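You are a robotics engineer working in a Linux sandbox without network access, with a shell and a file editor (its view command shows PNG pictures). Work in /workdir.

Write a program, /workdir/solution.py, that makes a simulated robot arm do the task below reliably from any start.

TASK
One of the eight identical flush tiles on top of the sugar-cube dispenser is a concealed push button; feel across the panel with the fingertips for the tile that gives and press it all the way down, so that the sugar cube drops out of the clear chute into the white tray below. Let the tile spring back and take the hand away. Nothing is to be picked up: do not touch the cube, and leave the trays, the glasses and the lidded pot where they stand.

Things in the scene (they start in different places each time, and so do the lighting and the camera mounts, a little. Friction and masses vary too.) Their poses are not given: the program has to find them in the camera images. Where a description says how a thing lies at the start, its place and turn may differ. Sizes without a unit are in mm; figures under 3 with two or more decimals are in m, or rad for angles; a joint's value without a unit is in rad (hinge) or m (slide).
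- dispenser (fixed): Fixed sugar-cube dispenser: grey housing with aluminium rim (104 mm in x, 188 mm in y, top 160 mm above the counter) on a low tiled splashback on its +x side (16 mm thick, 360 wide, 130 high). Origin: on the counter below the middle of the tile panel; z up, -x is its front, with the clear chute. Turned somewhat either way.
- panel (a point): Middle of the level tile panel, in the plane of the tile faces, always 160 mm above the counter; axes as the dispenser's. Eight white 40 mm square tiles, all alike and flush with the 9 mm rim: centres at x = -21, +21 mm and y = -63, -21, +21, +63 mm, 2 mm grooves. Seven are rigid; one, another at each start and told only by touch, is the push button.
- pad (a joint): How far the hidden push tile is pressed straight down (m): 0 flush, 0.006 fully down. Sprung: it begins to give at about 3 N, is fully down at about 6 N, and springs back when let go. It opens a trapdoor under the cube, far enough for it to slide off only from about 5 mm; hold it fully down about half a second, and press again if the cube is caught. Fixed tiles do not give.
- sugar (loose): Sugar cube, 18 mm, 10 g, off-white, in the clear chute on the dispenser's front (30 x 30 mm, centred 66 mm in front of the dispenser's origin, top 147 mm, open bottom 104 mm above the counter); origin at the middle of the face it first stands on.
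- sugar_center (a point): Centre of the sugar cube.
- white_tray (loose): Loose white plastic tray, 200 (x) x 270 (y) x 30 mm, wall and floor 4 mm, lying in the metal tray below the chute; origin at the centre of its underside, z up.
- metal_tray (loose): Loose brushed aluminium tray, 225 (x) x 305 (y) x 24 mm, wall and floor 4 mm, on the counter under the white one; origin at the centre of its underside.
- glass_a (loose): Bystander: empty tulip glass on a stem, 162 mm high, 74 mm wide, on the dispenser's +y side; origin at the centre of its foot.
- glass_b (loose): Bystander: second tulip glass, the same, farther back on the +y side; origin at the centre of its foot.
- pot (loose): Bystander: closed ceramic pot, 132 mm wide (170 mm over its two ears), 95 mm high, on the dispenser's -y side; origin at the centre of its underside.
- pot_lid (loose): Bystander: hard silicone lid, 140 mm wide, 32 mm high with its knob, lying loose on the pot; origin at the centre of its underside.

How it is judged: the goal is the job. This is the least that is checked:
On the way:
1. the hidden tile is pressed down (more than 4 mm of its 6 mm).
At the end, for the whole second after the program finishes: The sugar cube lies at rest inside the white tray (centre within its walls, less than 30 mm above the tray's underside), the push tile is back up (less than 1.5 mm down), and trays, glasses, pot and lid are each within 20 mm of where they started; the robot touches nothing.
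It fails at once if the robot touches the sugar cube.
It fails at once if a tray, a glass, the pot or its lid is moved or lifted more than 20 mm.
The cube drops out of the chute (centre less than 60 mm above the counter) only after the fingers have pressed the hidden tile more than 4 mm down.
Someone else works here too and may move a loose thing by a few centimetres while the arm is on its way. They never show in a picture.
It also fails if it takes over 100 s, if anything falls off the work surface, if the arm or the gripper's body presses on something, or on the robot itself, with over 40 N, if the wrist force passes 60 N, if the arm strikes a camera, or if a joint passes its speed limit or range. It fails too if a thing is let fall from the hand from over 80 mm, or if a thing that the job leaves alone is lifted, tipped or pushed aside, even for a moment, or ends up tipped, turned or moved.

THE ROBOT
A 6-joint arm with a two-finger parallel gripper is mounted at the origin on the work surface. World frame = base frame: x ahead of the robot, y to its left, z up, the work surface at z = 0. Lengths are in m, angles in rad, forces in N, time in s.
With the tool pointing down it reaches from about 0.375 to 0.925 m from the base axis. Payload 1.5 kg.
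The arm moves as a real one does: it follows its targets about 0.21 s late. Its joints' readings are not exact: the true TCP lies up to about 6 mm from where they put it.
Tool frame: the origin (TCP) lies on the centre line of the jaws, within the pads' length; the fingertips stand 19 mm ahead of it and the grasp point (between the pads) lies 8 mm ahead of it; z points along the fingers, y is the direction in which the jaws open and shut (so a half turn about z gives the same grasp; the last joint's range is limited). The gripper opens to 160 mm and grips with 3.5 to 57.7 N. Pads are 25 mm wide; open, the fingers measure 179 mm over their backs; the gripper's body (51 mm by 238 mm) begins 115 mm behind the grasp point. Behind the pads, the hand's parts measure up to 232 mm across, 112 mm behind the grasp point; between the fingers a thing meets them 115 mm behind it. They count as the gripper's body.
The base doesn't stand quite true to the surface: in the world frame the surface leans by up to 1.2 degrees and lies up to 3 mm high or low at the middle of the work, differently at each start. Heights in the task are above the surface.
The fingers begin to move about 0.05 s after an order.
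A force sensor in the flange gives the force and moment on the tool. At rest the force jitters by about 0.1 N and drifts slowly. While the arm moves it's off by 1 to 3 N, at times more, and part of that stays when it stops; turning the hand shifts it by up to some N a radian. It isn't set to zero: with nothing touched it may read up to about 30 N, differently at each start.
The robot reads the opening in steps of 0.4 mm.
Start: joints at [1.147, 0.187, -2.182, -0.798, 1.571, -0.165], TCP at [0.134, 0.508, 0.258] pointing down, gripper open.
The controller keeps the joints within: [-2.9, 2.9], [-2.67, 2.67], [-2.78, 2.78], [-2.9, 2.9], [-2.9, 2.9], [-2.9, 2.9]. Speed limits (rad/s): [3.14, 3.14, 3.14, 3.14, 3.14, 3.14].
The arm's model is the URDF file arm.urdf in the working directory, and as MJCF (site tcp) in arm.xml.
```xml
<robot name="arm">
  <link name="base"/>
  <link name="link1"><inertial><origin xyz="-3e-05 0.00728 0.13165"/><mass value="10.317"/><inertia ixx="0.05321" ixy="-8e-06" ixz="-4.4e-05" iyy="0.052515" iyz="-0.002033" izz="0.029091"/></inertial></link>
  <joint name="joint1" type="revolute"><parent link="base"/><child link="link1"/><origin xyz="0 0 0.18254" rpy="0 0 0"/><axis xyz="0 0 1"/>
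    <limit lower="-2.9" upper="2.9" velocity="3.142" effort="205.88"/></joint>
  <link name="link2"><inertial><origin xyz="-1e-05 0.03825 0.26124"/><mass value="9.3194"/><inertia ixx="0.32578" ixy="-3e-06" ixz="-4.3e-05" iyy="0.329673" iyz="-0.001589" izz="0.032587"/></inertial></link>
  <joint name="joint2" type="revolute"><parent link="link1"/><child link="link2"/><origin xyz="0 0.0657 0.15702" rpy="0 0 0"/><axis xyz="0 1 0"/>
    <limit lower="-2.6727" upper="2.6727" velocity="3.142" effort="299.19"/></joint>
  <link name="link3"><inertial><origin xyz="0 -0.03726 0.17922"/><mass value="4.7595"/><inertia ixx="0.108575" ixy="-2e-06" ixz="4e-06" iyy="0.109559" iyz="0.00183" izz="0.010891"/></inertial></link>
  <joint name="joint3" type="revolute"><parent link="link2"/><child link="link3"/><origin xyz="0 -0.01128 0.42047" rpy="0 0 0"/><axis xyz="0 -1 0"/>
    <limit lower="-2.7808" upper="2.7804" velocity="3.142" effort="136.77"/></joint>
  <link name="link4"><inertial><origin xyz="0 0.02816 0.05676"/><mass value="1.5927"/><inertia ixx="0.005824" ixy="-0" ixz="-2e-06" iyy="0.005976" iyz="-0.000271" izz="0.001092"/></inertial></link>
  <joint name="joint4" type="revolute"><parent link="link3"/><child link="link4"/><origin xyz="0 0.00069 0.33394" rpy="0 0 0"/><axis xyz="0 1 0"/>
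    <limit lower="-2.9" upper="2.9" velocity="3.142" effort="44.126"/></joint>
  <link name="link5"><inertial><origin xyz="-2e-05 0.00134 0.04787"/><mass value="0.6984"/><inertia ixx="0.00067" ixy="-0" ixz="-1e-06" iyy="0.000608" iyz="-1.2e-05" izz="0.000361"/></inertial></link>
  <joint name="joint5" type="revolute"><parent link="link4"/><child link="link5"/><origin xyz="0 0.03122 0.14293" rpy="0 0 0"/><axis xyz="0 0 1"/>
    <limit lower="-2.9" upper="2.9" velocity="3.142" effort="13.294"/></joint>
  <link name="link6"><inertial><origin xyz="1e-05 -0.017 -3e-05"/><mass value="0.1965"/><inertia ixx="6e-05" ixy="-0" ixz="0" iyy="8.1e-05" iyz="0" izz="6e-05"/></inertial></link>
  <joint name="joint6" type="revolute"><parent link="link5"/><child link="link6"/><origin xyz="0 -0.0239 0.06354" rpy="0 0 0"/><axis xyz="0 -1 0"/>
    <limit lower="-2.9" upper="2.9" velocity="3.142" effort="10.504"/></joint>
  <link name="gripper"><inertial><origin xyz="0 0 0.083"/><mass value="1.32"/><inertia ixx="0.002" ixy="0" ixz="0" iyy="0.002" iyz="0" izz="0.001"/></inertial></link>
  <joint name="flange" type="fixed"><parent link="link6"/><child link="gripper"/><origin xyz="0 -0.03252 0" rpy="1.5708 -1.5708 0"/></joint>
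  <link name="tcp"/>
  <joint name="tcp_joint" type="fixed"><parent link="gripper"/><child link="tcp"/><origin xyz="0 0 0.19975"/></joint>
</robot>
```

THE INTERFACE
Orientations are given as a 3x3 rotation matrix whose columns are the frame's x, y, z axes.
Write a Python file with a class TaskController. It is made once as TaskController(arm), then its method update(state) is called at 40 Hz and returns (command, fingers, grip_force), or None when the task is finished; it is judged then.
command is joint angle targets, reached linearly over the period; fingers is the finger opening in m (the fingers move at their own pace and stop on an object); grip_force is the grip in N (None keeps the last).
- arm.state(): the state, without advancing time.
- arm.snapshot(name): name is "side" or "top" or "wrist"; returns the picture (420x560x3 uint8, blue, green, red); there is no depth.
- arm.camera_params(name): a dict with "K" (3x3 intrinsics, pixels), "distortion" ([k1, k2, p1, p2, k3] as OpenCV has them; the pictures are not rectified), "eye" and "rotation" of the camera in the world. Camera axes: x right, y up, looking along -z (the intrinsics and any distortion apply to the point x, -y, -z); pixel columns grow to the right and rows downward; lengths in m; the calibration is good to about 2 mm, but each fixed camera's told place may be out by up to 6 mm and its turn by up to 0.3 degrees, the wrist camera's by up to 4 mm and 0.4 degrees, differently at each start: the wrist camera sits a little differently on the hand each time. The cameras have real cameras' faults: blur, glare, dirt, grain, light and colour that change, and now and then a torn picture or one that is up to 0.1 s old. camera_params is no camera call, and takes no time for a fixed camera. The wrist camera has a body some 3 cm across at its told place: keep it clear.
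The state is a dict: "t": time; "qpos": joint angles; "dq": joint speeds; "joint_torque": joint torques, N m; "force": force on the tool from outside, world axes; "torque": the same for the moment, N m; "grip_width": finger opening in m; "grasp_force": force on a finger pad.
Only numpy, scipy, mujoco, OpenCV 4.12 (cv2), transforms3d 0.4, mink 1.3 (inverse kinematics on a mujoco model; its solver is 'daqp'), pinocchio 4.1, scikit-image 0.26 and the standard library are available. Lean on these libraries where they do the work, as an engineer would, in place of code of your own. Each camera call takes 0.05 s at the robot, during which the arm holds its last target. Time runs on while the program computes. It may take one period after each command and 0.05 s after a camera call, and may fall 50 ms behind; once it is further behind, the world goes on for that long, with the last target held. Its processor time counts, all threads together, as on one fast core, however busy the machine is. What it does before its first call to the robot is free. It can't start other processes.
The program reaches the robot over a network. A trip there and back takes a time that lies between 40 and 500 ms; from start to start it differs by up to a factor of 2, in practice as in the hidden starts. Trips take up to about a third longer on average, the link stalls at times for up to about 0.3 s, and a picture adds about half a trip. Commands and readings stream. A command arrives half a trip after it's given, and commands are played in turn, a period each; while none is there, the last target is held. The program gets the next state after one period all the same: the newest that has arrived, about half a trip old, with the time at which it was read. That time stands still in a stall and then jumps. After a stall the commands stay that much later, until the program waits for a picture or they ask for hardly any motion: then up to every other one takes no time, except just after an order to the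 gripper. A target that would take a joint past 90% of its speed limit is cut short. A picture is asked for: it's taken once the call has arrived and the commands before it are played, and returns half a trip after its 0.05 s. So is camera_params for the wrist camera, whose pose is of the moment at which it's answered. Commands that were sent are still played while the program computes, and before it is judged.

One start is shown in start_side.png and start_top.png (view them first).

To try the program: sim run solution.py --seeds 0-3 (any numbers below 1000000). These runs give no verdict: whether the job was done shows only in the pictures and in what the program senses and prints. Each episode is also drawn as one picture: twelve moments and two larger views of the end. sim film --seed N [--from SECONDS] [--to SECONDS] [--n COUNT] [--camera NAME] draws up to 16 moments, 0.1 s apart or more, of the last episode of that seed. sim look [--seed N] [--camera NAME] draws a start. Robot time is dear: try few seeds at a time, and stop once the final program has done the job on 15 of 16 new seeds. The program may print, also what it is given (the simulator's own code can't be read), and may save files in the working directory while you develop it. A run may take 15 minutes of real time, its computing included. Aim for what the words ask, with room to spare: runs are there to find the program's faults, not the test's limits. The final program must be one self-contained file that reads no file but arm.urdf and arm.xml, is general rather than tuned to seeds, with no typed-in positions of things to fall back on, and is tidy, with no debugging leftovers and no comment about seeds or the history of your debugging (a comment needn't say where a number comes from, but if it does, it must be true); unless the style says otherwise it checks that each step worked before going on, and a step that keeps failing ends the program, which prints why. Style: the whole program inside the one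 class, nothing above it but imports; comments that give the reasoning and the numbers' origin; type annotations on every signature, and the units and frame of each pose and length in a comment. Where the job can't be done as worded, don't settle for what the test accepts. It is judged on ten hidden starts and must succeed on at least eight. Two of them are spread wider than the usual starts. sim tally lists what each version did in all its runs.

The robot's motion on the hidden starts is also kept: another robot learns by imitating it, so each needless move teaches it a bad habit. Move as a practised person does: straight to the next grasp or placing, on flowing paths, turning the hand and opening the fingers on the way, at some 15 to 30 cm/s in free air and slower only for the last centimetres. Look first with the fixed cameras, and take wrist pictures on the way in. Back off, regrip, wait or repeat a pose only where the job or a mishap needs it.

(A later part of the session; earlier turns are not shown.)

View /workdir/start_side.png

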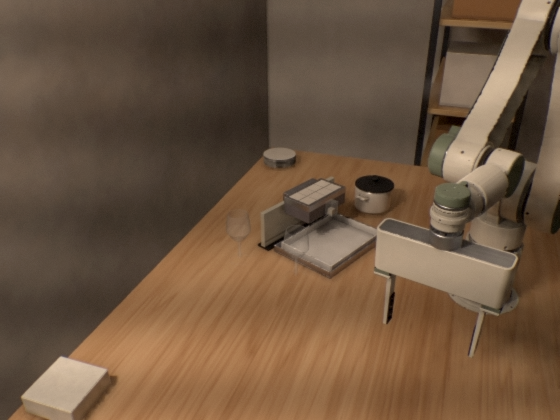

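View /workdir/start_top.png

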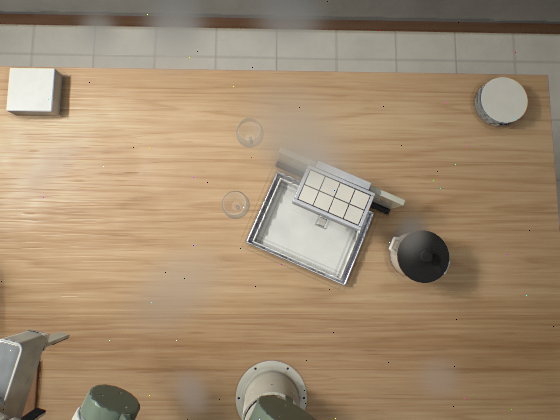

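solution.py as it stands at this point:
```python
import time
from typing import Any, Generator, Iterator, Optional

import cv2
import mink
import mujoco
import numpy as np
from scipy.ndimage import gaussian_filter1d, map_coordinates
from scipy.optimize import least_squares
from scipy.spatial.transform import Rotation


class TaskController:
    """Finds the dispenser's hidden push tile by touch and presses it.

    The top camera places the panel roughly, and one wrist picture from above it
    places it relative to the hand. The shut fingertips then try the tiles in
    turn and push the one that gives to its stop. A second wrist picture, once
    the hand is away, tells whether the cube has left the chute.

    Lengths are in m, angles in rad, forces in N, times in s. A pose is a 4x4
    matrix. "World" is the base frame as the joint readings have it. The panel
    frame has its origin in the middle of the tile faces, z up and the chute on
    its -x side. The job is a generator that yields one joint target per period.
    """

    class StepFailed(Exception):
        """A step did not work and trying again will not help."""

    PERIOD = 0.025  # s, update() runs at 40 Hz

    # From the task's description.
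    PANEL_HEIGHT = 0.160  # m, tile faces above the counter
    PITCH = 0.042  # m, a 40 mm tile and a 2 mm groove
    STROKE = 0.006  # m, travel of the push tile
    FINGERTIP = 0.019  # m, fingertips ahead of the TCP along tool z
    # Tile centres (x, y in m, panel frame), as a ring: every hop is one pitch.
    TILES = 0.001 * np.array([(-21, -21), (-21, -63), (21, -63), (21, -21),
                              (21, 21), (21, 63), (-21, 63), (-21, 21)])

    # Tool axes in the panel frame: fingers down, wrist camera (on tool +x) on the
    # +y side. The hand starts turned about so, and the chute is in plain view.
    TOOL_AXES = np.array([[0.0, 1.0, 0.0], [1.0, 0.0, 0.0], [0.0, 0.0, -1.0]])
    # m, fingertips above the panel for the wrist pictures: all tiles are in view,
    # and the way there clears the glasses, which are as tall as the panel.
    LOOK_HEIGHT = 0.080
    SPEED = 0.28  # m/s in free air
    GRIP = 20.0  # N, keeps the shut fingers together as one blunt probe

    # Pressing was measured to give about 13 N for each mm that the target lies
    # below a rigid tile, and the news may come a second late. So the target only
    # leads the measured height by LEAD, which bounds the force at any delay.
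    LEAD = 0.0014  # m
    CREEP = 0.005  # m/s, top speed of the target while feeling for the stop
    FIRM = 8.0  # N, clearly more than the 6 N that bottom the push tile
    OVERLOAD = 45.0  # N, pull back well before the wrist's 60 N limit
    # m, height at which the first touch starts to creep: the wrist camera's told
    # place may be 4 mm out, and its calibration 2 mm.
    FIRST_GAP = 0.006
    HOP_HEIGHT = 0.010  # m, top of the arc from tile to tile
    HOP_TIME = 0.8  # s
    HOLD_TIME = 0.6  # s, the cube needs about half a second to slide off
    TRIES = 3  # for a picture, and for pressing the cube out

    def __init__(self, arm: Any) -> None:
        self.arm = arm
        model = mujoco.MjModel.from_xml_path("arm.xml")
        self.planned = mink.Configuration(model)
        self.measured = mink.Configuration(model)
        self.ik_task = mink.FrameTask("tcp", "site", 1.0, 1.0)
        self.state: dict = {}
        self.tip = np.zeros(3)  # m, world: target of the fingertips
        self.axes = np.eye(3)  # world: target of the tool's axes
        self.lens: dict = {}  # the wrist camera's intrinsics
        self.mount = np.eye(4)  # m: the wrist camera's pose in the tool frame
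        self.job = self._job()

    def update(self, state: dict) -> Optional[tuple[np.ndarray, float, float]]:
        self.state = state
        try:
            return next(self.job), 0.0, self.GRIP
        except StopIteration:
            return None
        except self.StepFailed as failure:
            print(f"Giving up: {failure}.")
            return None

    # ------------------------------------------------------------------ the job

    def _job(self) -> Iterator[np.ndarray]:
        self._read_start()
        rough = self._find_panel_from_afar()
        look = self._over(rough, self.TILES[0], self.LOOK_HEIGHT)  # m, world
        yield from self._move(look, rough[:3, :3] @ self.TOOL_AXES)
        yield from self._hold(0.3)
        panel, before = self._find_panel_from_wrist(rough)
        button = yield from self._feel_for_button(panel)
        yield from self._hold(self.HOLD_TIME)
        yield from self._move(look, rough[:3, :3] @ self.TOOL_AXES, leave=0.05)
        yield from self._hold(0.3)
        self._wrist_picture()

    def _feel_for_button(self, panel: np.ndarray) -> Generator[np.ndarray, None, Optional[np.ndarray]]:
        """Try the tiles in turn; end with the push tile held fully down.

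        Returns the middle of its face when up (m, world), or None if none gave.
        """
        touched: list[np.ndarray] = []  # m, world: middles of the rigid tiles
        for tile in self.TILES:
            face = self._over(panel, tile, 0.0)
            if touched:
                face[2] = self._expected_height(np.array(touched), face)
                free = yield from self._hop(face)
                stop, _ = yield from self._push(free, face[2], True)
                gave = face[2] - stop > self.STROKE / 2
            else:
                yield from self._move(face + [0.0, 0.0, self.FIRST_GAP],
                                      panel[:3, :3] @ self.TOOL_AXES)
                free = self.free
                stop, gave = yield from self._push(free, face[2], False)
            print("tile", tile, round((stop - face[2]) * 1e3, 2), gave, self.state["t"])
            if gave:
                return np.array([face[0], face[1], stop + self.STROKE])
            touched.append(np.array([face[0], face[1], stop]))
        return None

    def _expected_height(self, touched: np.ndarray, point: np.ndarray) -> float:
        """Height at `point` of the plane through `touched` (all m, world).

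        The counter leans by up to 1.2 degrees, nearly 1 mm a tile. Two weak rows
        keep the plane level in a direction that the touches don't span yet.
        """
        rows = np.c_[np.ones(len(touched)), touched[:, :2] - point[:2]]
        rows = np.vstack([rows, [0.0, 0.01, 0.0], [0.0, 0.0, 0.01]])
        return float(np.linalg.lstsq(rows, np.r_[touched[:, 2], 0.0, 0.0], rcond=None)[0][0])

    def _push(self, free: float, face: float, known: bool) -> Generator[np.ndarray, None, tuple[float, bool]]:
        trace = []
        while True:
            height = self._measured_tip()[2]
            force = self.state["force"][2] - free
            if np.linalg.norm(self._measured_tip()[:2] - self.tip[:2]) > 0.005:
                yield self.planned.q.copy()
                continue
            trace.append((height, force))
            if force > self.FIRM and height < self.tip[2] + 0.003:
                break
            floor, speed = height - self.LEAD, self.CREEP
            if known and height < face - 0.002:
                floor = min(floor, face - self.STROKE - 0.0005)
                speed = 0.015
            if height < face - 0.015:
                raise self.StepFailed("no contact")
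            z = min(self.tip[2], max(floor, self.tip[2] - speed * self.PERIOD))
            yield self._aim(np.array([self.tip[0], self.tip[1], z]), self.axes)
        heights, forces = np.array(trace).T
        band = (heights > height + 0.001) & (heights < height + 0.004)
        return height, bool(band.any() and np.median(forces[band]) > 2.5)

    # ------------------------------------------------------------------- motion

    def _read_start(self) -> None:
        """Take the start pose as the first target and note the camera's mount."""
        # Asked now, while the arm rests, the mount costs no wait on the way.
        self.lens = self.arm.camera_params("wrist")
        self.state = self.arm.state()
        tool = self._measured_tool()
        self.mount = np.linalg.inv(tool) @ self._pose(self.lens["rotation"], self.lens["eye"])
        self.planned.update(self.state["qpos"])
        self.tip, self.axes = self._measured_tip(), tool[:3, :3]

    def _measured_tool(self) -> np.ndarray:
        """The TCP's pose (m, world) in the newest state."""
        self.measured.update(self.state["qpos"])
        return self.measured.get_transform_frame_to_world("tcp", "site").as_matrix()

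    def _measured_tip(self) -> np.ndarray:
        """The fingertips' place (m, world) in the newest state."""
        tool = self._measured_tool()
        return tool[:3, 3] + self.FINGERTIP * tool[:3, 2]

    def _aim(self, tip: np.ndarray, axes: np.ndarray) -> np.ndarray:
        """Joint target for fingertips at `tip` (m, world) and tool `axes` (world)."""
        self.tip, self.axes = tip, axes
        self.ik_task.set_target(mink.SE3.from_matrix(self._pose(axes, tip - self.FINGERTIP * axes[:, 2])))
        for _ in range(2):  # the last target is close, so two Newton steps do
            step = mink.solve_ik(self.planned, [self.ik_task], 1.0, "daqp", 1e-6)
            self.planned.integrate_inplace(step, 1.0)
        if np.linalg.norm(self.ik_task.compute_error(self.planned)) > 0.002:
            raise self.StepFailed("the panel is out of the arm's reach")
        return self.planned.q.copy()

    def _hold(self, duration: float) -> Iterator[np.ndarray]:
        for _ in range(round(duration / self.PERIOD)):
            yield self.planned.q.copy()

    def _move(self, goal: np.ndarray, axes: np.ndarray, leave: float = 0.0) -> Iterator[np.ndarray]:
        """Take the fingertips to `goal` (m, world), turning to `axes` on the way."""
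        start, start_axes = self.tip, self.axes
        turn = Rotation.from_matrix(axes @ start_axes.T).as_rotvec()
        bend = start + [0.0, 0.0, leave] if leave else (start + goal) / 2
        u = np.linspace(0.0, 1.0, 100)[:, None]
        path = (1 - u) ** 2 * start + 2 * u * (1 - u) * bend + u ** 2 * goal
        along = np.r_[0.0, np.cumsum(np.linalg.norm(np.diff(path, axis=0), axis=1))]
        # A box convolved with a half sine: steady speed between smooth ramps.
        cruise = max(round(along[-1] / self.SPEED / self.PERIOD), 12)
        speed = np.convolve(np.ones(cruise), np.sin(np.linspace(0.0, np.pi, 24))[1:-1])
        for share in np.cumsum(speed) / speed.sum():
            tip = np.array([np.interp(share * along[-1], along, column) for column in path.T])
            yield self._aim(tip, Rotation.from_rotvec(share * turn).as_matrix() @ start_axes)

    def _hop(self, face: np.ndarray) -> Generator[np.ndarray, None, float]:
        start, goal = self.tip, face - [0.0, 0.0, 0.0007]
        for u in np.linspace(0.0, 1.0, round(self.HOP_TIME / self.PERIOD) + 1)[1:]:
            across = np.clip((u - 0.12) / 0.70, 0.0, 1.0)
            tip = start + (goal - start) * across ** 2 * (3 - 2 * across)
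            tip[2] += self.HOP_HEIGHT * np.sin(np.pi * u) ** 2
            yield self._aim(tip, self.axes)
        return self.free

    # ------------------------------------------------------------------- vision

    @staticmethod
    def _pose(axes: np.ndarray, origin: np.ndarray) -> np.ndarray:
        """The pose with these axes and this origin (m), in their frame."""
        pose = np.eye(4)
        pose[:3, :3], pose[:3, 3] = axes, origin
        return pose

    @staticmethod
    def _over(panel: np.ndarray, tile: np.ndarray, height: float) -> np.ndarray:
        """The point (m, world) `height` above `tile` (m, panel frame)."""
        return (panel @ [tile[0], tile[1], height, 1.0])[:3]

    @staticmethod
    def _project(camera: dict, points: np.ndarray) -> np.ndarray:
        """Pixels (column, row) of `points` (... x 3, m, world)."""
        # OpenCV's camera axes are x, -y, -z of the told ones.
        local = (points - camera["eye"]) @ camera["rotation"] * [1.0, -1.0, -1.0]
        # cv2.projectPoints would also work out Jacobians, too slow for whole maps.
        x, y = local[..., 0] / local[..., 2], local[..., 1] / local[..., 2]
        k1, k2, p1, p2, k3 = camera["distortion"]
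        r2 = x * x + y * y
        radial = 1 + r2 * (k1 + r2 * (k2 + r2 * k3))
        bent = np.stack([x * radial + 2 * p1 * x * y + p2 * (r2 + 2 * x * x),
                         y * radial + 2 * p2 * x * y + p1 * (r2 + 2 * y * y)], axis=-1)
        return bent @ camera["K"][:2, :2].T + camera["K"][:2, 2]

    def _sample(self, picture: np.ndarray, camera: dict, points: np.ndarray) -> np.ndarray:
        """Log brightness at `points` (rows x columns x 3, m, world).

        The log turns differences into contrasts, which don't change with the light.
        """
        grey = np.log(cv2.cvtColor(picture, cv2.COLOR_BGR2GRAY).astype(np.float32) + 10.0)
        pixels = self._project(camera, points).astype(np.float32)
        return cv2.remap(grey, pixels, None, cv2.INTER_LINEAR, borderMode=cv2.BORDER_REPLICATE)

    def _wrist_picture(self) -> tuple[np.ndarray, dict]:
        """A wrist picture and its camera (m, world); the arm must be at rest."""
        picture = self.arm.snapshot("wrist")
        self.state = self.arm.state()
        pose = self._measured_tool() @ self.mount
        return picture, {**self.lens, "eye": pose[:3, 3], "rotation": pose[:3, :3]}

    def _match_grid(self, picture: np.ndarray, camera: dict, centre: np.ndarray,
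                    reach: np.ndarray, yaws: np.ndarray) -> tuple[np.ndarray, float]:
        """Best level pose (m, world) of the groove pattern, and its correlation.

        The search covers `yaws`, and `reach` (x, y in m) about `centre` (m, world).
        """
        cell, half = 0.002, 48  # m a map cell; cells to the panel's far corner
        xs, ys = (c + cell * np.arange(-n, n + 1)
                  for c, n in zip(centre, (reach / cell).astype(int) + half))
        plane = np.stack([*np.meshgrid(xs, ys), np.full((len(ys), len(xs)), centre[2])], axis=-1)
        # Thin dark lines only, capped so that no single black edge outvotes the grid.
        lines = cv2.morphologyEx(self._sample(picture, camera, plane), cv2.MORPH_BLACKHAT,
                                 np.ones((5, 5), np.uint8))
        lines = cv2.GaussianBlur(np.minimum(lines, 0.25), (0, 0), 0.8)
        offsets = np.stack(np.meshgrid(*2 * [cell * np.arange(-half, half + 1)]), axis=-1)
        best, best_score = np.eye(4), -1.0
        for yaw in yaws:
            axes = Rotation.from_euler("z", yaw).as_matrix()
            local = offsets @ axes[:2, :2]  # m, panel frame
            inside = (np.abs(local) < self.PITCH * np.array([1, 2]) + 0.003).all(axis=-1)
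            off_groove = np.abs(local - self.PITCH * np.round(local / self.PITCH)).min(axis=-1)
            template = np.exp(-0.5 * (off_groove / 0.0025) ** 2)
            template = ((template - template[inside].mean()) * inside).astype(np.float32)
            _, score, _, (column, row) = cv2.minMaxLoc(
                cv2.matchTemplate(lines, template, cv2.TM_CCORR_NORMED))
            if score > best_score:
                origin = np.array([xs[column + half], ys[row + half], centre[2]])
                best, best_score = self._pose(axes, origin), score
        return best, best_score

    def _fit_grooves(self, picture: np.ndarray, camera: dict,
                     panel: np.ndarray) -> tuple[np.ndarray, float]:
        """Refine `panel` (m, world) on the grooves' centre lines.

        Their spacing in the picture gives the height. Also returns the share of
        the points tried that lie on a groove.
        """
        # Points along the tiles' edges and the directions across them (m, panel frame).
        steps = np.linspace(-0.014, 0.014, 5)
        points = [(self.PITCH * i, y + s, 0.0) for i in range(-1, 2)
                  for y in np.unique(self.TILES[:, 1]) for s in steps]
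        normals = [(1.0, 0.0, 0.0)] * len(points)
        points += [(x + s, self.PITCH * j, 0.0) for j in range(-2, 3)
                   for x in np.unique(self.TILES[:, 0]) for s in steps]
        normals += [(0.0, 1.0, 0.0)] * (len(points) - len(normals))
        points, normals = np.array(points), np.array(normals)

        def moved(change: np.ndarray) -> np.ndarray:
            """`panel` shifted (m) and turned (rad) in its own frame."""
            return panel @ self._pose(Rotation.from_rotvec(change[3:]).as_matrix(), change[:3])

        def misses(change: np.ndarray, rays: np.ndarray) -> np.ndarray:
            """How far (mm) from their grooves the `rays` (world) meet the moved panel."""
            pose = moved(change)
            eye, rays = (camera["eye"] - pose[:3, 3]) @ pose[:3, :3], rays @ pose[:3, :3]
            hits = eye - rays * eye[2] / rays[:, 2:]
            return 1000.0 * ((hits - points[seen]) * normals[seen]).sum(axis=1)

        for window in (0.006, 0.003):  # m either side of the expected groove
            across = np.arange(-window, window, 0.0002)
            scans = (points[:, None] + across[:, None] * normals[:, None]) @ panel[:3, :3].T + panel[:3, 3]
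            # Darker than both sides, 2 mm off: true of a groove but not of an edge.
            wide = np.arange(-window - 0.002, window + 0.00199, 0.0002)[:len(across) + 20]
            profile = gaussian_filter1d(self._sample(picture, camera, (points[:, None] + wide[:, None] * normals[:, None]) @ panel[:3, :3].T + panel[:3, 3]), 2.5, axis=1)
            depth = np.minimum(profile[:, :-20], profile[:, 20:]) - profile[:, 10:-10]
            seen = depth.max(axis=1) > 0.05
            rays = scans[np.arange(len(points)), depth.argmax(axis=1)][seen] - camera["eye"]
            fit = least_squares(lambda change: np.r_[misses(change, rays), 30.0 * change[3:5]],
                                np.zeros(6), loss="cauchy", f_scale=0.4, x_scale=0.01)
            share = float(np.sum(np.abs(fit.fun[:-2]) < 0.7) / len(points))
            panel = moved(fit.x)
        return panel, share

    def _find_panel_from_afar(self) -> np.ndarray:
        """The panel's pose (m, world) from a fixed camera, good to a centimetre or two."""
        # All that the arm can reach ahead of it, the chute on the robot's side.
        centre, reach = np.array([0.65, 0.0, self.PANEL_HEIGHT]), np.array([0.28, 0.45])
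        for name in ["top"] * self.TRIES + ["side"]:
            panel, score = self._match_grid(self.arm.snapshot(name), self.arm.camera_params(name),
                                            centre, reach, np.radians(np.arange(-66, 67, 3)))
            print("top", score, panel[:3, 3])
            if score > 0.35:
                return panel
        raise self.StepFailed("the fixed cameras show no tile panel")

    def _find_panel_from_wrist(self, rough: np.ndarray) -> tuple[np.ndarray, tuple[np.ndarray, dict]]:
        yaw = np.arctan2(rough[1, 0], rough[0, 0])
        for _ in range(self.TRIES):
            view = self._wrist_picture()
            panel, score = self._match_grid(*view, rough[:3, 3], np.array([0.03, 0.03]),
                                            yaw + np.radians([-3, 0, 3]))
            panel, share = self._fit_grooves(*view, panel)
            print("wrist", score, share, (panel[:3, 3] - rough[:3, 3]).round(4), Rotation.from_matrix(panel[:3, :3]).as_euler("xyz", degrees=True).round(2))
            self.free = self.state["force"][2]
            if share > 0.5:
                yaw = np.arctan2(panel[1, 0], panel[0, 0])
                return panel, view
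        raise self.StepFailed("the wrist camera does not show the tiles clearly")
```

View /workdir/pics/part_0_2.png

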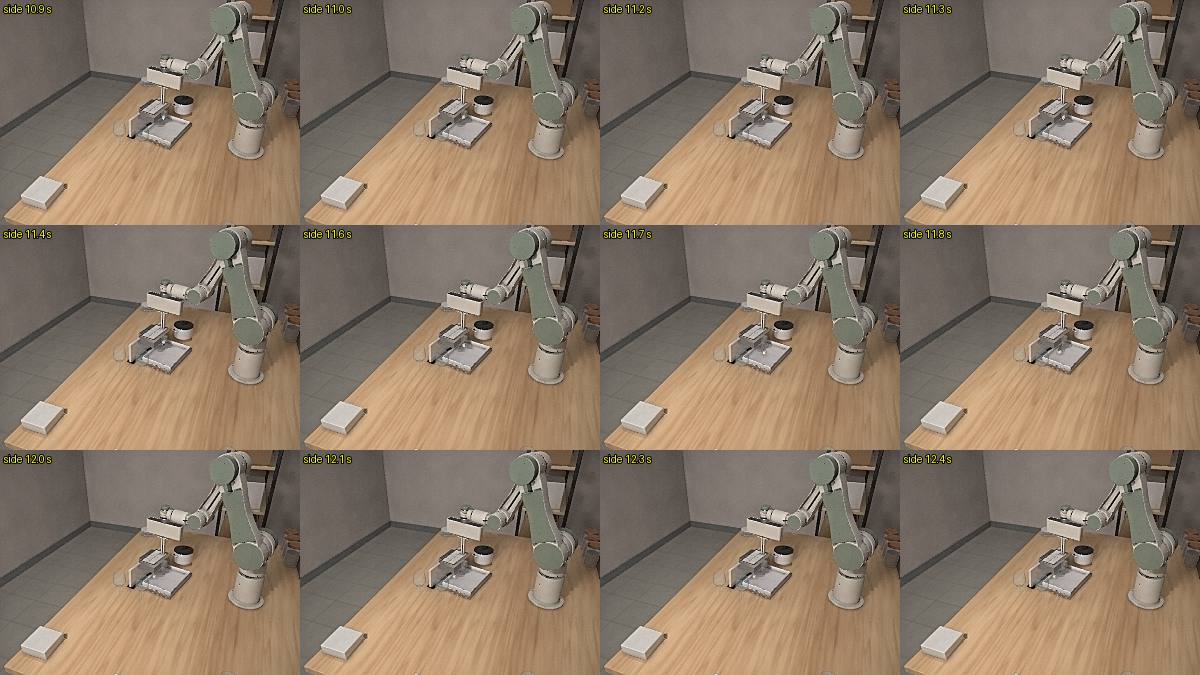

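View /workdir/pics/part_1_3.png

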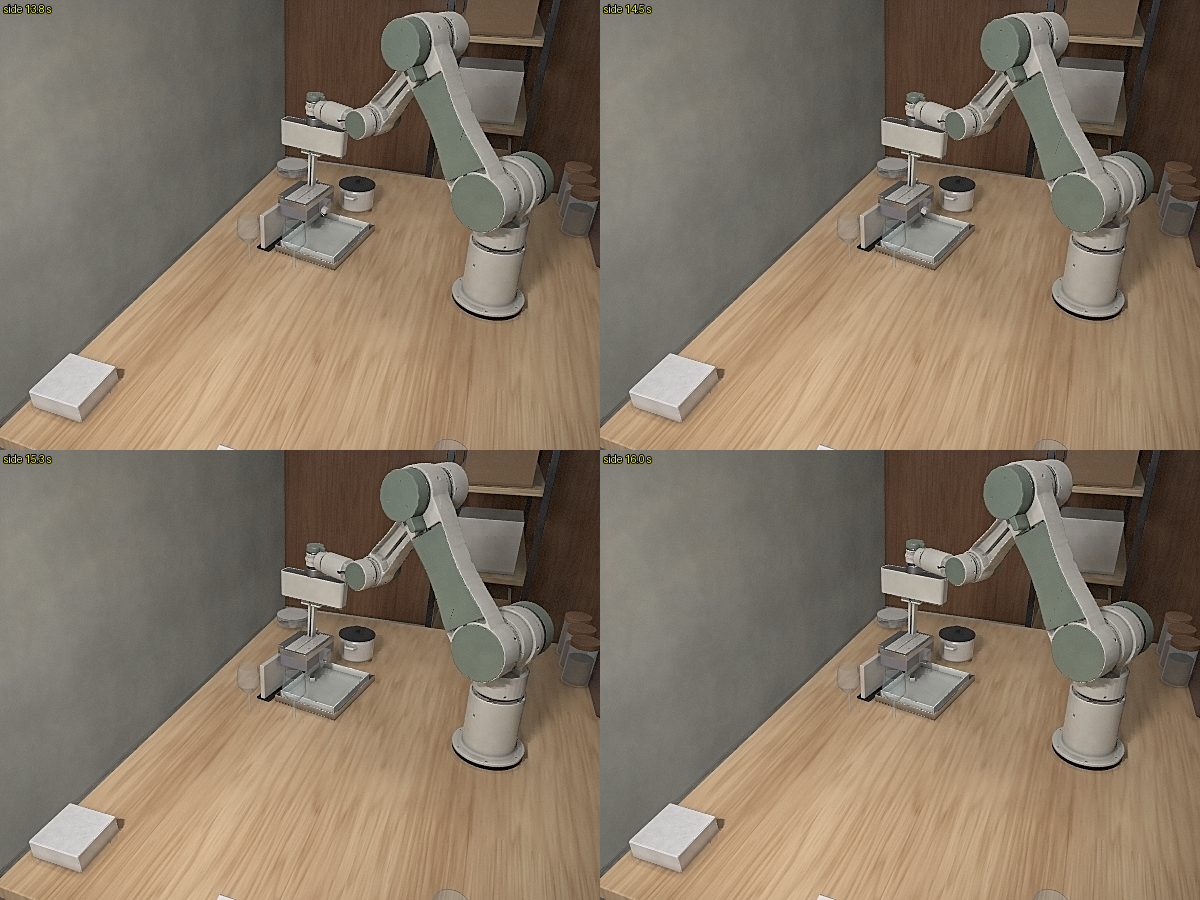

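```bash
cd /workdir; cat > solution.py <<'E'
from typing import Any, Generator, Iterator, Optional

import cv2
import mink
import mujoco
import numpy as np
from scipy.ndimage import gaussian_filter, gaussian_filter1d
from scipy.optimize import least_squares
from scipy.spatial.transform import Rotation


class TaskController:
    """Finds the dispenser's hidden push tile by touch and presses it.

    The top camera places the panel roughly, and one wrist picture from above it
    places it relative to the hand. The shut fingertips then try the tiles in
    turn and push the one that gives to its stop. A second wrist picture, once
    the hand is away, tells whether the cube has left the chute.

    Lengths are in m, angles in rad, forces in N, times in s. A pose is a 4x4
    matrix. "World" is the base frame as the joint readings have it. The panel
    frame has its origin in the middle of the tile faces, z up and the chute on
    its -x side. The job is a generator that yields one joint target per period.
    """

    class StepFailed(Exception):
        """A step did not work, and trying again has not helped or would not."""

    PERIOD = 0.025  # s, update() runs at 40 Hz
    TRIES = 3  # for a usable picture, and for getting the cube out

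    # From the task's description.
    PANEL_HEIGHT = 0.160  # m, tile faces above the counter
    PITCH = 0.042  # m, a 40 mm tile and a 2 mm groove
    STROKE = 0.006  # m, travel of the push tile
    FINGERTIP = 0.019  # m, fingertips ahead of the TCP along tool z
    # Tile centres (x, y in m, panel frame), as a ring: every hop is one pitch.
    TILES = 0.001 * np.array([(-21, -21), (-21, -63), (21, -63), (21, -21),
                              (21, 21), (21, 63), (-21, 63), (-21, 21)])
    # The waiting cube's top face (m, panel frame): the chute's axis, and 18 mm
    # of cube on a trapdoor just above the chute's open end, 56 mm below the tiles.
    CUBE_TOP = np.array([-0.066, 0.0, -0.035])

    # Tool axes in the panel frame: fingers down, wrist camera (on tool +x) on the
    # +y side. The hand starts turned about so, and the chute is in plain view.
    TOOL_AXES = np.array([[0.0, 1.0, 0.0], [1.0, 0.0, 0.0], [0.0, 0.0, -1.0]])
    # m, fingertips above the first tile for the wrist pictures: all tiles are in
    # view, and the way there clears the glasses, which are as tall as the panel.
    LOOK_HEIGHT = 0.100
    SPEED = 0.28  # m/s in free air
    GRIP = 20.0  # N, keeps the shut fingers together as one blunt probe

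    # A rigid tile was measured to push back with 8 to 14 N for each mm that the
    # target lies below it, and word of that may come a second late. So the target
    # leads the measured height by LEAD only, which bounds the force at any delay.
    LEAD = 0.0017  # m
    FIRM = 8.0  # N, clearly more than the 6 N that bottom the push tile
    # m above the tile as seen, where the first touch starts to creep: the wrist
    # camera's told place may be out by this much.
    FIRST_GAP = 0.004
    # m below a tile's expected face, where a hop ends: about enough for FIRM.
    HOP_DEPTH = 0.0007
    HOP_HEIGHT = 0.010  # m, top of the arc from tile to tile
    HOP_TIME = 0.85  # s
    HOLD_TIME = 0.5  # s fully down, as the task asks; the delays add to it

    def __init__(self, arm: Any) -> None:
        self.arm = arm
        model = mujoco.MjModel.from_xml_path("arm.xml")
        self.planned = mink.Configuration(model)
        self.measured = mink.Configuration(model)
        self.ik_task = mink.FrameTask("tcp", "site", 1.0, 1.0)
        self.state: dict = {}
        self.tip = np.zeros(3)  # m, world: target of the fingertips
        self.axes = np.eye(3)  # world: target of the tool's axes
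        self.lens: dict = {}  # the wrist camera's intrinsics
        self.mount = np.eye(4)  # m, tool frame: the wrist camera's pose
        self.job = self._job()

    def update(self, state: dict) -> Optional[tuple[np.ndarray, float, float]]:
        self.state = state
        try:
            return next(self.job), 0.0, self.GRIP
        except StopIteration:
            return None
        except self.StepFailed as failure:
            print(f"Giving up: {failure}.")
            return None

    # ------------------------------------------------------------------ the job

    def _job(self) -> Iterator[np.ndarray]:
        """Look, feel and press, and look again; repeat if the cube is still there."""
        self._read_start()
        panel = self._find_panel()  # m, world
        look = self._over(panel, self.TILES[0], self.LOOK_HEIGHT)  # m, world
        look_axes = panel[:3, :3] @ self.TOOL_AXES  # world
        yield from self._move(look, look_axes)
        panel, full_chute = yield from self._look(panel)

        button: Optional[int] = None
        for _ in range(self.TRIES):
            button = yield from self._feel_for_button(panel, first=button or 0)
            if button is not None:
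                yield from self._hold(self.HOLD_TIME)
            yield from self._move(look, look_axes, rise=self.LOOK_HEIGHT / 2)
            panel, chute = yield from self._look(panel)
            if self._cube_has_gone(full_chute, chute):
                print("Done: the cube has left the chute.")
                return
            print("No tile gave." if button is None else "The cube is still in the chute.")
        raise self.StepFailed(f"the cube was not seen to leave the chute in {self.TRIES} tries")

    # -------------------------------------------------------------------- touch

    def _feel_for_button(self, panel: np.ndarray,
                         first: int) -> Generator[np.ndarray, None, Optional[int]]:
        """Try the tiles of `panel` (m, world) in turn, from number `first` on.

        Ends with the push tile fully down and returns its number; None if none gave.
        """
        # N, world z. The sensor has no zero, but the hand now rests in free air.
        zero = self.state["force"][2]
        # For each rigid tile: its x, y (m, panel frame) and how much higher (m)
        # it was felt than seen.
        rigid: list[tuple[float, float, float]] = []
        for number in np.roll(np.arange(len(self.TILES)), -first):
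            tile = self.TILES[number]
            seen = self._over(panel, tile, 0.0)  # m, world
            if rigid:
                face = seen + [0.0, 0.0, self._height_correction(np.array(rigid), tile)]
                yield from self._hop(face - [0.0, 0.0, self.HOP_DEPTH])
                stop, _ = yield from self._push(zero, face[2])
                gave = face[2] - stop > self.STROKE / 2
            else:
                yield from self._move(seen + [0.0, 0.0, self.FIRST_GAP],
                                      panel[:3, :3] @ self.TOOL_AXES)
                stop, spring = yield from self._push(zero, None)
                # The panel's height isn't yet known well enough to tell by depth.
                # Just short of the stop there is either air or some 5 N of spring.
                gave = spring > 2.3
            if gave:
                return int(number)
            rigid.append((tile[0], tile[1], stop - seen[2]))
        return None

    @staticmethod
    def _height_correction(rigid: np.ndarray, tile: np.ndarray) -> float:
        """How much higher (m) than seen to expect `tile` (m, panel frame).

        A plane is fitted to the `rigid` tiles felt so far. Two weak extra rows
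        keep the slope as it was seen in a direction that they don't span yet.
        """
        rows = np.vstack([np.c_[np.ones(len(rigid)), rigid[:, :2] - tile],
                          [0.0, 0.02, 0.0], [0.0, 0.0, 0.02]])
        return float(np.linalg.lstsq(rows, np.r_[rigid[:, 2], 0.0, 0.0], rcond=None)[0][0])

    def _push(self, zero: float,
              face: Optional[float]) -> Generator[np.ndarray, None, tuple[float, float]]:
        """Push straight down until the fingertips meet something firm.

        `zero` is the force reading in free air (N, world z), `face` the tile's
        height (m, world) if other tiles have told it. Returns the height of the
        stop (m, world) and the force (N) felt 0.5 to 2 mm above it.
        """
        # m, world: the first gap, a camera error as large and the stroke, and 6 mm more.
        too_low = self.tip[2] - 2 * self.FIRST_GAP - self.STROKE - 0.006
        felt: dict[float, tuple[float, float]] = {}  # by time, as a stalled link repeats states
        for _ in range(round(20.0 / self.PERIOD)):  # s, ample for that depth on a slow link
            tip, force = self._measured_tip(), self.state["force"][2] - zero
            # The first states may still be from the last tile.
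            if np.linalg.norm(tip[:2] - self.tip[:2]) > 0.005:
                yield from self._hold(self.PERIOD)
                continue
            felt[self.state["t"]] = (tip[2], force)
            heights, forces = np.array(list(felt.values())).T
            # The median of five readings ignores the knock of landing.
            if len(forces) >= 5 and np.median(forces[-5:]) > self.FIRM:
                near = forces[(heights > tip[2] + 0.0005) & (heights < tip[2] + 0.002)]
                return float(tip[2]), float(np.median(near)) if near.size else 0.0
            if tip[2] < too_low:
                break

            floor, speed = tip[2] - self.LEAD, 0.005  # m, world; m/s
            if face is not None and tip[2] < face - self.STROKE / 3 and force > 1.5:
                # Below the panel and loaded: this tile gives, so finish its stroke briskly.
                floor, speed = min(floor, face - self.STROKE - self.HOP_DEPTH), 0.015
            # At least 0.5 mm/s, so that FIRM is reached even where the arm is soft.
            step = np.clip(self.tip[2] - floor, 0.0005 * self.PERIOD, speed * self.PERIOD)
            yield self._aim(self.tip - [0.0, 0.0, step], self.axes)
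        yield from self._move(self.tip + [0.0, 0.0, self.LOOK_HEIGHT], self.axes)
        raise self.StepFailed("the fingertips met nothing firm where a tile should be")

    # ------------------------------------------------------------------- motion

    def _read_start(self) -> None:
        """Take the start pose as the first target and note the camera's mount."""
        # Asked now, while the arm rests, the mount costs no wait on the way.
        self.lens = self.arm.camera_params("wrist")
        self.state = self.arm.state()
        tool = self._measured_tool()
        self.mount = np.linalg.inv(tool) @ self._pose(self.lens["rotation"], self.lens["eye"])
        self.planned.update(self.state["qpos"])
        self.tip, self.axes = self._measured_tip(), tool[:3, :3]

    def _measured_tool(self) -> np.ndarray:
        """The TCP's pose (m, world) in the newest state."""
        self.measured.update(self.state["qpos"])
        return self.measured.get_transform_frame_to_world("tcp", "site").as_matrix()

    def _measured_tip(self) -> np.ndarray:
        """The fingertips' place (m, world) in the newest state."""
        tool = self._measured_tool()
        return tool[:3, 3] + self.FINGERTIP * tool[:3, 2]

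    def _aim(self, tip: np.ndarray, axes: np.ndarray) -> np.ndarray:
        """Joint target for the fingertips at `tip` (m, world) and tool `axes` (world)."""
        self.tip, self.axes = tip, axes
        tool = self._pose(axes, tip - self.FINGERTIP * axes[:, 2])
        self.ik_task.set_target(mink.SE3.from_matrix(tool))
        for _ in range(2):  # the last target is close, so two Newton steps do
            step = mink.solve_ik(self.planned, [self.ik_task], 1.0, "daqp", 1e-6)
            self.planned.integrate_inplace(step, 1.0)
        if np.linalg.norm(self.ik_task.compute_error(self.planned)) > 0.002:
            raise self.StepFailed("the panel is out of the arm's reach")
        return self.planned.q.copy()

    def _hold(self, duration: float) -> Iterator[np.ndarray]:
        """Keep the last target for `duration` (s)."""
        for _ in range(round(duration / self.PERIOD)):
            yield self.planned.q.copy()

    def _move(self, goal: np.ndarray, axes: np.ndarray, rise: float = 0.0) -> Iterator[np.ndarray]:
        """Take the fingertips to `goal` (m, world), turning to `axes` (world) on the way.

        The path is straight, or with a `rise` (m) a curve that sets off straight up.
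        """
        start, start_axes = self.tip, self.axes
        turn = Rotation.from_matrix(axes @ start_axes.T).as_rotvec()
        bend = start + [0.0, 0.0, rise] if rise else (start + goal) / 2
        u = np.linspace(0.0, 1.0, 100)[:, None]
        path = (1 - u) ** 2 * start + 2 * u * (1 - u) * bend + u ** 2 * goal
        along = np.r_[0.0, np.cumsum(np.linalg.norm(np.diff(path, axis=0), axis=1))]
        # A box convolved with a half sine: steady speed between ramps of 0.6 s.
        cruise = max(round(along[-1] / self.SPEED / self.PERIOD), 16)
        speed = np.convolve(np.ones(cruise), np.sin(np.linspace(0.0, np.pi, 26))[1:-1])
        for share in np.cumsum(speed) / speed.sum():
            tip = np.array([np.interp(share * along[-1], along, column) for column in path.T])
            yield self._aim(tip, Rotation.from_rotvec(share * turn).as_matrix() @ start_axes)

    def _hop(self, goal: np.ndarray) -> Iterator[np.ndarray]:
        """Arc over to `goal` (m, world), going sideways only while off the tiles."""
        start = self.tip
        for u in np.linspace(0.0, 1.0, round(self.HOP_TIME / self.PERIOD) + 1)[1:]:
            across = np.clip((u - 0.1) / 0.65, 0.0, 1.0)
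            # 1 at u = 0.4: a quick lift and a soft landing.
            lift = (u / 0.4) ** 2 * ((1 - u) / 0.6) ** 3
            tip = start + (goal - start) * across ** 2 * (3 - 2 * across)
            yield self._aim(tip + [0.0, 0.0, self.HOP_HEIGHT * lift], self.axes)

    # ------------------------------------------------------------------- vision

    def _find_panel(self) -> np.ndarray:
        """The panel's pose (m, world) from the top camera, good to a centimetre or two."""
        # m, world: the arm's reach ahead of it; any turn that has the chute face the robot.
        centre, reach = np.array([0.65, 0.0, self.PANEL_HEIGHT]), np.array([0.28, 0.45])
        yaws = np.radians(np.arange(-75, 76, 3))
        for _ in range(self.TRIES):
            panel, score = self._match_grid(self.arm.snapshot("top"), self.arm.camera_params("top"),
                                            centre, reach, yaws)
            if score > 0.33:  # the panel was measured to score over 0.5, other things under 0.3
                return panel
        raise self.StepFailed("the top camera shows no tile panel")

    def _look(self, rough: np.ndarray) -> Generator[np.ndarray, None, tuple[np.ndarray, np.ndarray]]:
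        """From a wrist picture: the panel's pose, near `rough` (m, world), and the chute's image.

        The top camera and the joint readings together may be out by more than the
        9.5 mm that the fingertips have to spare on a tile; this picture is
        relative to the hand, so those errors drop out.
        """
        yield from self._hold(0.35)  # s: the arm is 0.21 s late, a picture up to 0.1 s old
        yaws = np.arctan2(rough[1, 0], rough[0, 0]) + np.radians([-3, 0, 3])
        views = []
        for _ in range(self.TRIES):
            picture, camera = self._wrist_picture()
            # m: 30 mm either way, and three heights, as the pattern's size depends on it.
            matches = [self._match_grid(picture, camera, rough[:3, 3] + [0.0, 0.0, higher],
                                        np.array([0.03, 0.03]), yaws)
                       for higher in (-0.01, 0.0, 0.01)]
            panel, _ = max(matches, key=lambda match: match[1])
            for window in (0.006, 0.003):
                panel, share = self._fit_grooves(picture, camera, panel, window)
            if np.linalg.norm(self._measured_tip() - self.tip) > 0.003:
                continue  # still moving, so the picture's pose is in doubt
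            views.append((share, panel, self._chute_image(picture, camera, panel)))
            if share > 0.75:  # the fingers hide a seventh; less means a torn or spoilt picture
                break
        if not views or max(view[0] for view in views) < 0.4:
            raise self.StepFailed("the wrist camera does not show the tiles clearly")
        return max(views, key=lambda view: view[0])[1:]

    def _wrist_picture(self) -> tuple[np.ndarray, dict]:
        """A wrist picture and its camera, with the pose (m, world) that the joints give."""
        picture = self.arm.snapshot("wrist")
        self.state = self.arm.state()
        pose = self._measured_tool() @ self.mount
        return picture, {**self.lens, "eye": pose[:3, 3], "rotation": pose[:3, :3]}

    def _match_grid(self, picture: np.ndarray, camera: dict, centre: np.ndarray,
                    reach: np.ndarray, yaws: np.ndarray) -> tuple[np.ndarray, float]:
        """The level pose (m, world) at which the groove pattern fits best, and its correlation.

        The search covers `yaws`, and `reach` (x, y in m) about `centre` (m, world).
        """
        cell, half = 0.002, 49  # m a map cell; cells from the panel's middle to its corners
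        xs, ys = (middle + cell * np.arange(-cells, cells + 1)
                  for middle, cells in zip(centre, (reach / cell).astype(int) + half))
        plane = np.stack([*np.meshgrid(xs, ys), np.full((len(ys), len(xs)), centre[2])], axis=-1)
        # Thin dark lines only, capped so that no single black edge outvotes the grid.
        lines = cv2.morphologyEx(self._sample(picture, camera, plane), cv2.MORPH_BLACKHAT,
                                 np.ones((5, 5), np.uint8))
        lines = cv2.GaussianBlur(np.minimum(lines, 0.25), (0, 0), 0.8)
        ticks = cell * np.arange(-half, half + 1)
        offsets = np.stack(np.meshgrid(ticks, ticks), axis=-1)  # m, world axes
        best, best_score = np.eye(4), -np.inf
        for yaw in yaws:
            axes = Rotation.from_euler("z", yaw).as_matrix()
            local = offsets @ axes[:2, :2]  # m, panel frame
            inside = (np.abs(local) < self.PITCH * np.array([1, 2]) + 0.003).all(axis=-1)
            off_groove = np.abs(local - self.PITCH * np.round(local / self.PITCH)).min(axis=-1)
            template = np.exp(-0.5 * (off_groove / 0.0025) ** 2)
            template = ((template - template[inside].mean()) * inside).astype(np.float32)
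            _, score, _, (column, row) = cv2.minMaxLoc(
                cv2.matchTemplate(lines, template, cv2.TM_CCORR_NORMED))
            if score > best_score:
                origin = np.array([xs[column + half], ys[row + half], centre[2]])
                best, best_score = self._pose(axes, origin), score
        return best, best_score

    def _fit_grooves(self, picture: np.ndarray, camera: dict, panel: np.ndarray,
                     window: float) -> tuple[np.ndarray, float]:
        """Refine `panel` (m, world) on the grooves found within `window` (m) of their places.

        Their spacing in the picture gives the height and the lean. Also returns
        the share of the points tried that then lie on a groove.
        """
        # Five points along each tile edge and the directions across (m, panel frame).
        along = np.linspace(-0.014, 0.014, 5)
        lengthwise = [(self.PITCH * i, y + s, 0.0) for i in range(-1, 2)
                      for y in np.unique(self.TILES[:, 1]) for s in along]
        crosswise = [(x + s, self.PITCH * j, 0.0) for j in range(-2, 3)
                     for x in np.unique(self.TILES[:, 0]) for s in along]
        points = np.array(lengthwise + crosswise)
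        normals = np.repeat(np.eye(3)[:2], [len(lengthwise), len(crosswise)], axis=0)

        # A groove, unlike an edge, is darker than both its sides 2 mm away.
        step, side = 0.0002, 10  # m a sample; samples to a side
        count = round(window / step) + side
        scans = points[:, None] + step * np.arange(-count, count + 1)[:, None] * normals[:, None]
        scans = scans @ panel[:3, :3].T + panel[:3, 3]  # m, world
        light = gaussian_filter1d(self._sample(picture, camera, scans), 2.5, axis=1)
        depth = np.minimum(light[:, :-2 * side], light[:, 2 * side:]) - light[:, side:-side]
        found = depth.max(axis=1) > 0.05
        rays = scans[np.arange(len(points)), depth.argmax(axis=1) + side][found] - camera["eye"]

        def moved(change: np.ndarray) -> np.ndarray:
            """`panel` shifted (m) and turned (rad) in its own frame."""
            return panel @ self._pose(Rotation.from_rotvec(change[3:]).as_matrix(), change[:3])

        def misses(change: np.ndarray) -> np.ndarray:
            """How far (mm) from their grooves the rays meet the moved panel."""
            pose = moved(change)
            eye, local = (camera["eye"] - pose[:3, 3]) @ pose[:3, :3], rays @ pose[:3, :3]
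            hits = eye - local * eye[2] / local[:, 2:]  # m, panel frame
            return 1000.0 * ((hits - points[found]) * normals[found]).sum(axis=1)

        # A degree of lean costs as much as one miss of 0.5 mm, which steadies a poor view.
        fit = least_squares(lambda change: np.r_[misses(change), 30.0 * change[3:5]],
                            np.zeros(6), loss="cauchy", f_scale=0.4, x_scale=0.01)
        return moved(fit.x), float(np.sum(np.abs(misses(fit.x)) < 0.7) / len(points))

    def _chute_image(self, picture: np.ndarray, camera: dict, panel: np.ndarray) -> np.ndarray:
        """Log brightness of 41 x 41 cells of 1 mm about the cube's top, square to `panel`."""
        ticks = 0.001 * np.arange(-20, 21)
        cells = self.CUBE_TOP + np.stack([*np.meshgrid(ticks, ticks), np.zeros((41, 41))], axis=-1)
        return gaussian_filter(self._sample(picture, camera, cells @ panel[:3, :3].T + panel[:3, 3]), 0.8)

    @staticmethod
    def _cube_has_gone(before: np.ndarray, after: np.ndarray) -> bool:
        """Whether the chute's image now has the bare trapdoor in place of the cube.

        The cube often rolls out of sight under the housing, so the chute is the
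        place to check.
        """
        change = after - before
        change -= np.median(change)  # the exposure differs from picture to picture
        return bool(np.abs(change[11:30, 11:30]).mean() > 0.035)

    def _sample(self, picture: np.ndarray, camera: dict, points: np.ndarray) -> np.ndarray:
        """Log brightness at `points` (rows x columns x 3, m, world).

        The log turns differences into contrasts, which don't change with the light.
        """
        grey = np.log(cv2.cvtColor(picture, cv2.COLOR_BGR2GRAY).astype(np.float32) + 10.0)
        pixels = self._project(camera, points).astype(np.float32)
        return cv2.remap(grey, pixels, None, cv2.INTER_LINEAR, borderMode=cv2.BORDER_REPLICATE)

    @staticmethod
    def _project(camera: dict, points: np.ndarray) -> np.ndarray:
        """Pixels (column, row) of `points` (... x 3, m, world).

        As cv2.projectPoints, but without its Jacobians, which are slow for whole maps.
        """
        local = (points - camera["eye"]) @ camera["rotation"] * [1.0, -1.0, -1.0]
        x, y = local[..., 0] / local[..., 2], local[..., 1] / local[..., 2]
        k1, k2, p1, p2, k3 = camera["distortion"]
        r2 = x * x + y * y
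        radial = 1 + r2 * (k1 + r2 * (k2 + r2 * k3))
        bent = np.stack([x * radial + 2 * p1 * x * y + p2 * (r2 + 2 * x * x),
                         y * radial + 2 * p2 * x * y + p1 * (r2 + 2 * y * y)], axis=-1)
        return bent @ camera["K"][:2, :2].T + camera["K"][:2, 2]

    @staticmethod
    def _pose(axes: np.ndarray, origin: np.ndarray) -> np.ndarray:
        """The pose with these `axes` and this `origin` (m), in the frame they are given in."""
        pose = np.eye(4)
        pose[:3, :3], pose[:3, 3] = axes, origin
        return pose

    @staticmethod
    def _over(panel: np.ndarray, tile: np.ndarray, height: float) -> np.ndarray:
        """The point (m, world) `height` above `tile` (m, panel frame) of `panel` (m, world)."""
        return (panel @ [tile[0], tile[1], height, 1.0])[:3]
E
cat >> dev/wrap.txt <<'E'
    def _push(s,zero,face):
        z0=s.tip[2]; r=yield from super()._push(zero,face)
        print('push t=%.1f dz=%.2f spring=%.2f'%(s.state['t'],1e3*(r[0]-(face if face is not None else z0-s.FIRST_GAP)),r[1])); return r
    def _fit_grooves(s,*a):
        r=super()._fit_grooves(*a)
        if a[-1]<.004: print('fit',round(r[1],2),r[0][:3,3].round(4),Rotation.from_matrix(r[0][:3,:3]).as_euler('xyz',degrees=True).round(1),'settle',np.linalg.norm(s._measured_tip()-s.tip).round(4))
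        return r
    def _find_panel(s):
        r=super()._find_panel(); print('top',r[:3,3]); return r
    def _cube_has_gone(s,b,a):
        c=a-b;c-=np.median(c);print('change',np.abs(c[11:30,11:30]).mean().round(3),'std',a[14:27,14:27].std().round(3)); return super()._cube_has_gone(b,a)
E
cat solution.py dev/wrap.txt > dev/logged.py; sim run dev/logged.py --seeds 4-7
# fault injection: the first press of the button is a short jab only
(cat dev/logged.py; cat <<'E'
_L=TaskController
class TaskController(_L):
    jab=True
    def _push(s,zero,face):
        if face is not None and s.jab:
            s.jab=False; s.HOLD_TIME=0.
            yield from s._hold(.4)
            for z in np.r_[np.linspace(.0007,.0066,12),[.0066]*5]: yield s._aim(np.r_[s.tip[:2],face-z],s.axes)
            return face-.006,5.
        s.HOLD_TIME=.5
        return (yield from super()._push(zero,face))
E
) > dev/jab.py; sim run dev/jab.py --seeds 2
```

```text
seed 4: ran (21.97 s, 0.19 s of it while the program computed)
  peaks (forces smoothed over 0.04 s; joint_speed as a share of its limit): {'wrist_N': 21.96, 'joint_speed': 0.21}
  printed:
    top [ 0.644 -0.062  0.16 ]
    fit 0.86 [ 0.6526 -0.0604  0.1666] [ -0.3  -0.9 -22.7] settle 0.0007
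    push t=7.4 dz=1.12 spring=0.43
    push t=9.0 dz=0.10 spring=-0.13
    push t=10.6 dz=-0.81 spring=-0.25
    push t=12.2 dz=-0.22 spring=-0.46
    push t=13.8 dz=-0.07 spring=0.43
    push t=15.3 dz=0.02 spring=0.18
    push t=18.3 dz=-5.87 spring=5.61
    fit 0.87 [ 0.6519 -0.0604  0.1669] [ -0.3  -0.9 -22.7] settle 0.0013
    change 0.116 std 0.019
    Done: the cube has left the chute.
    dev/log_325.pkl
seed 5: ran (17.77 s, 0.17 s of it while the program computed)
  peaks (forces smoothed over 0.04 s; joint_speed as a share of its limit): {'wrist_N': 21.07, 'joint_speed': 0.25}
  printed:
    top [0.636 0.114 0.16 ]
    fit 0.87 [0.6399 0.1199 0.1672] [ 1.  -1.3 12.9] settle 0.0008
    push t=7.8 dz=-1.07 spring=0.09
    push t=9.5 dz=0.10 spring=-0.09
    push t=11.1 dz=-0.55 spring=-0.33
    push t=14.1 dz=-6.19 spring=4.97
    fit 0.86 [0.639  0.1198 0.1675] [ 0.9 -1.4 12.8] settle 0.0011
    change 0.068 std 0.018
    Done: the cube has left the chute.
    dev/log_923.pkl
seed 6: ran (26.87 s, 0.18 s of it while the program computed)
  peaks (forces smoothed over 0.04 s; joint_speed as a share of its limit): {'wrist_N': 24.11, 'joint_speed': 0.23}
  printed:
    top [ 0.612 -0.068  0.16 ]
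    fit 0.87 [ 0.6175 -0.0658  0.1722] [ 0.1 -0.4 -6.3] settle 0.0011
    push t=9.8 dz=-5.59 spring=0.43
    push t=11.4 dz=0.03 spring=0.37
    push t=13.2 dz=-0.67 spring=0.37
    push t=14.9 dz=-0.14 spring=0.21
    push t=16.6 dz=-0.04 spring=0.30
    push t=18.5 dz=0.04 spring=0.19
    push t=20.4 dz=0.11 spring=0.60
    push t=23.2 dz=-5.99 spring=5.54
    fit 0.87 [ 0.6164 -0.0648  0.1727] [ 0.1 -0.5 -6.3] settle 0.0008
    change 0.036 std 0.02
    Done: the cube has left the chute.
    dev/log_857.pkl
seed 7: ran (22.74 s, 0.18 s of it while the program computed)
  peaks (forces smoothed over 0.04 s; joint_speed as a share of its limit): {'wrist_N': 20.54, 'joint_speed': 0.26}
  printed:
    top [0.642 0.21  0.16 ]
    fit 0.88 [0.6446 0.2129 0.1742] [ 1.2 -2.3 15.7] settle 0.0009
    push t=9.4 dz=-3.31 spring=0.34
    push t=11.1 dz=0.39 spring=0.47
    push t=13.4 dz=-0.86 spring=-0.26
    push t=15.3 dz=-0.32 spring=-0.30
    push t=18.9 dz=-6.12 spring=5.33
    fit 0.88 [0.6434 0.2127 0.1748] [ 1.2 -2.2 15.6] settle 0.0007
    change 0.221 std 0.024
    Done: the cube has left the chute.
    dev/log_199.pkl
seed 4 drawn, picture: /workdir/pics/film_9_4.png
seed 5 drawn, picture: /workdir/pics/film_9_5.png
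seed 6 drawn, picture: /workdir/pics/film_9_6.png
seed 7 drawn, picture: /workdir/pics/film_9_7.png
4 run
seed 2: ran (12.86 s, 0.17 s of it while the program computed)
  peaks (forces smoothed over 0.04 s; joint_speed as a share of its limit): {'wrist_N': 26.87, 'joint_speed': 0.24}
  printed:
    top [ 0.576 -0.024  0.16 ]
    fit 0.88 [ 0.5726 -0.0263  0.166 ] [  1.5  -1.4 -13.7] settle 0.0007
    push t=8.0 dz=-2.22 spring=0.35
    fit 0.89 [ 0.5728 -0.0251  0.1669] [  1.5  -1.5 -13.7] settle 0.001
    change 0.115 std 0.012
    Done: the cube has left the chute.
    dev/log_707.pkl
seed 2 drawn, picture: /workdir/pics/film_10_2.png
1 run
```

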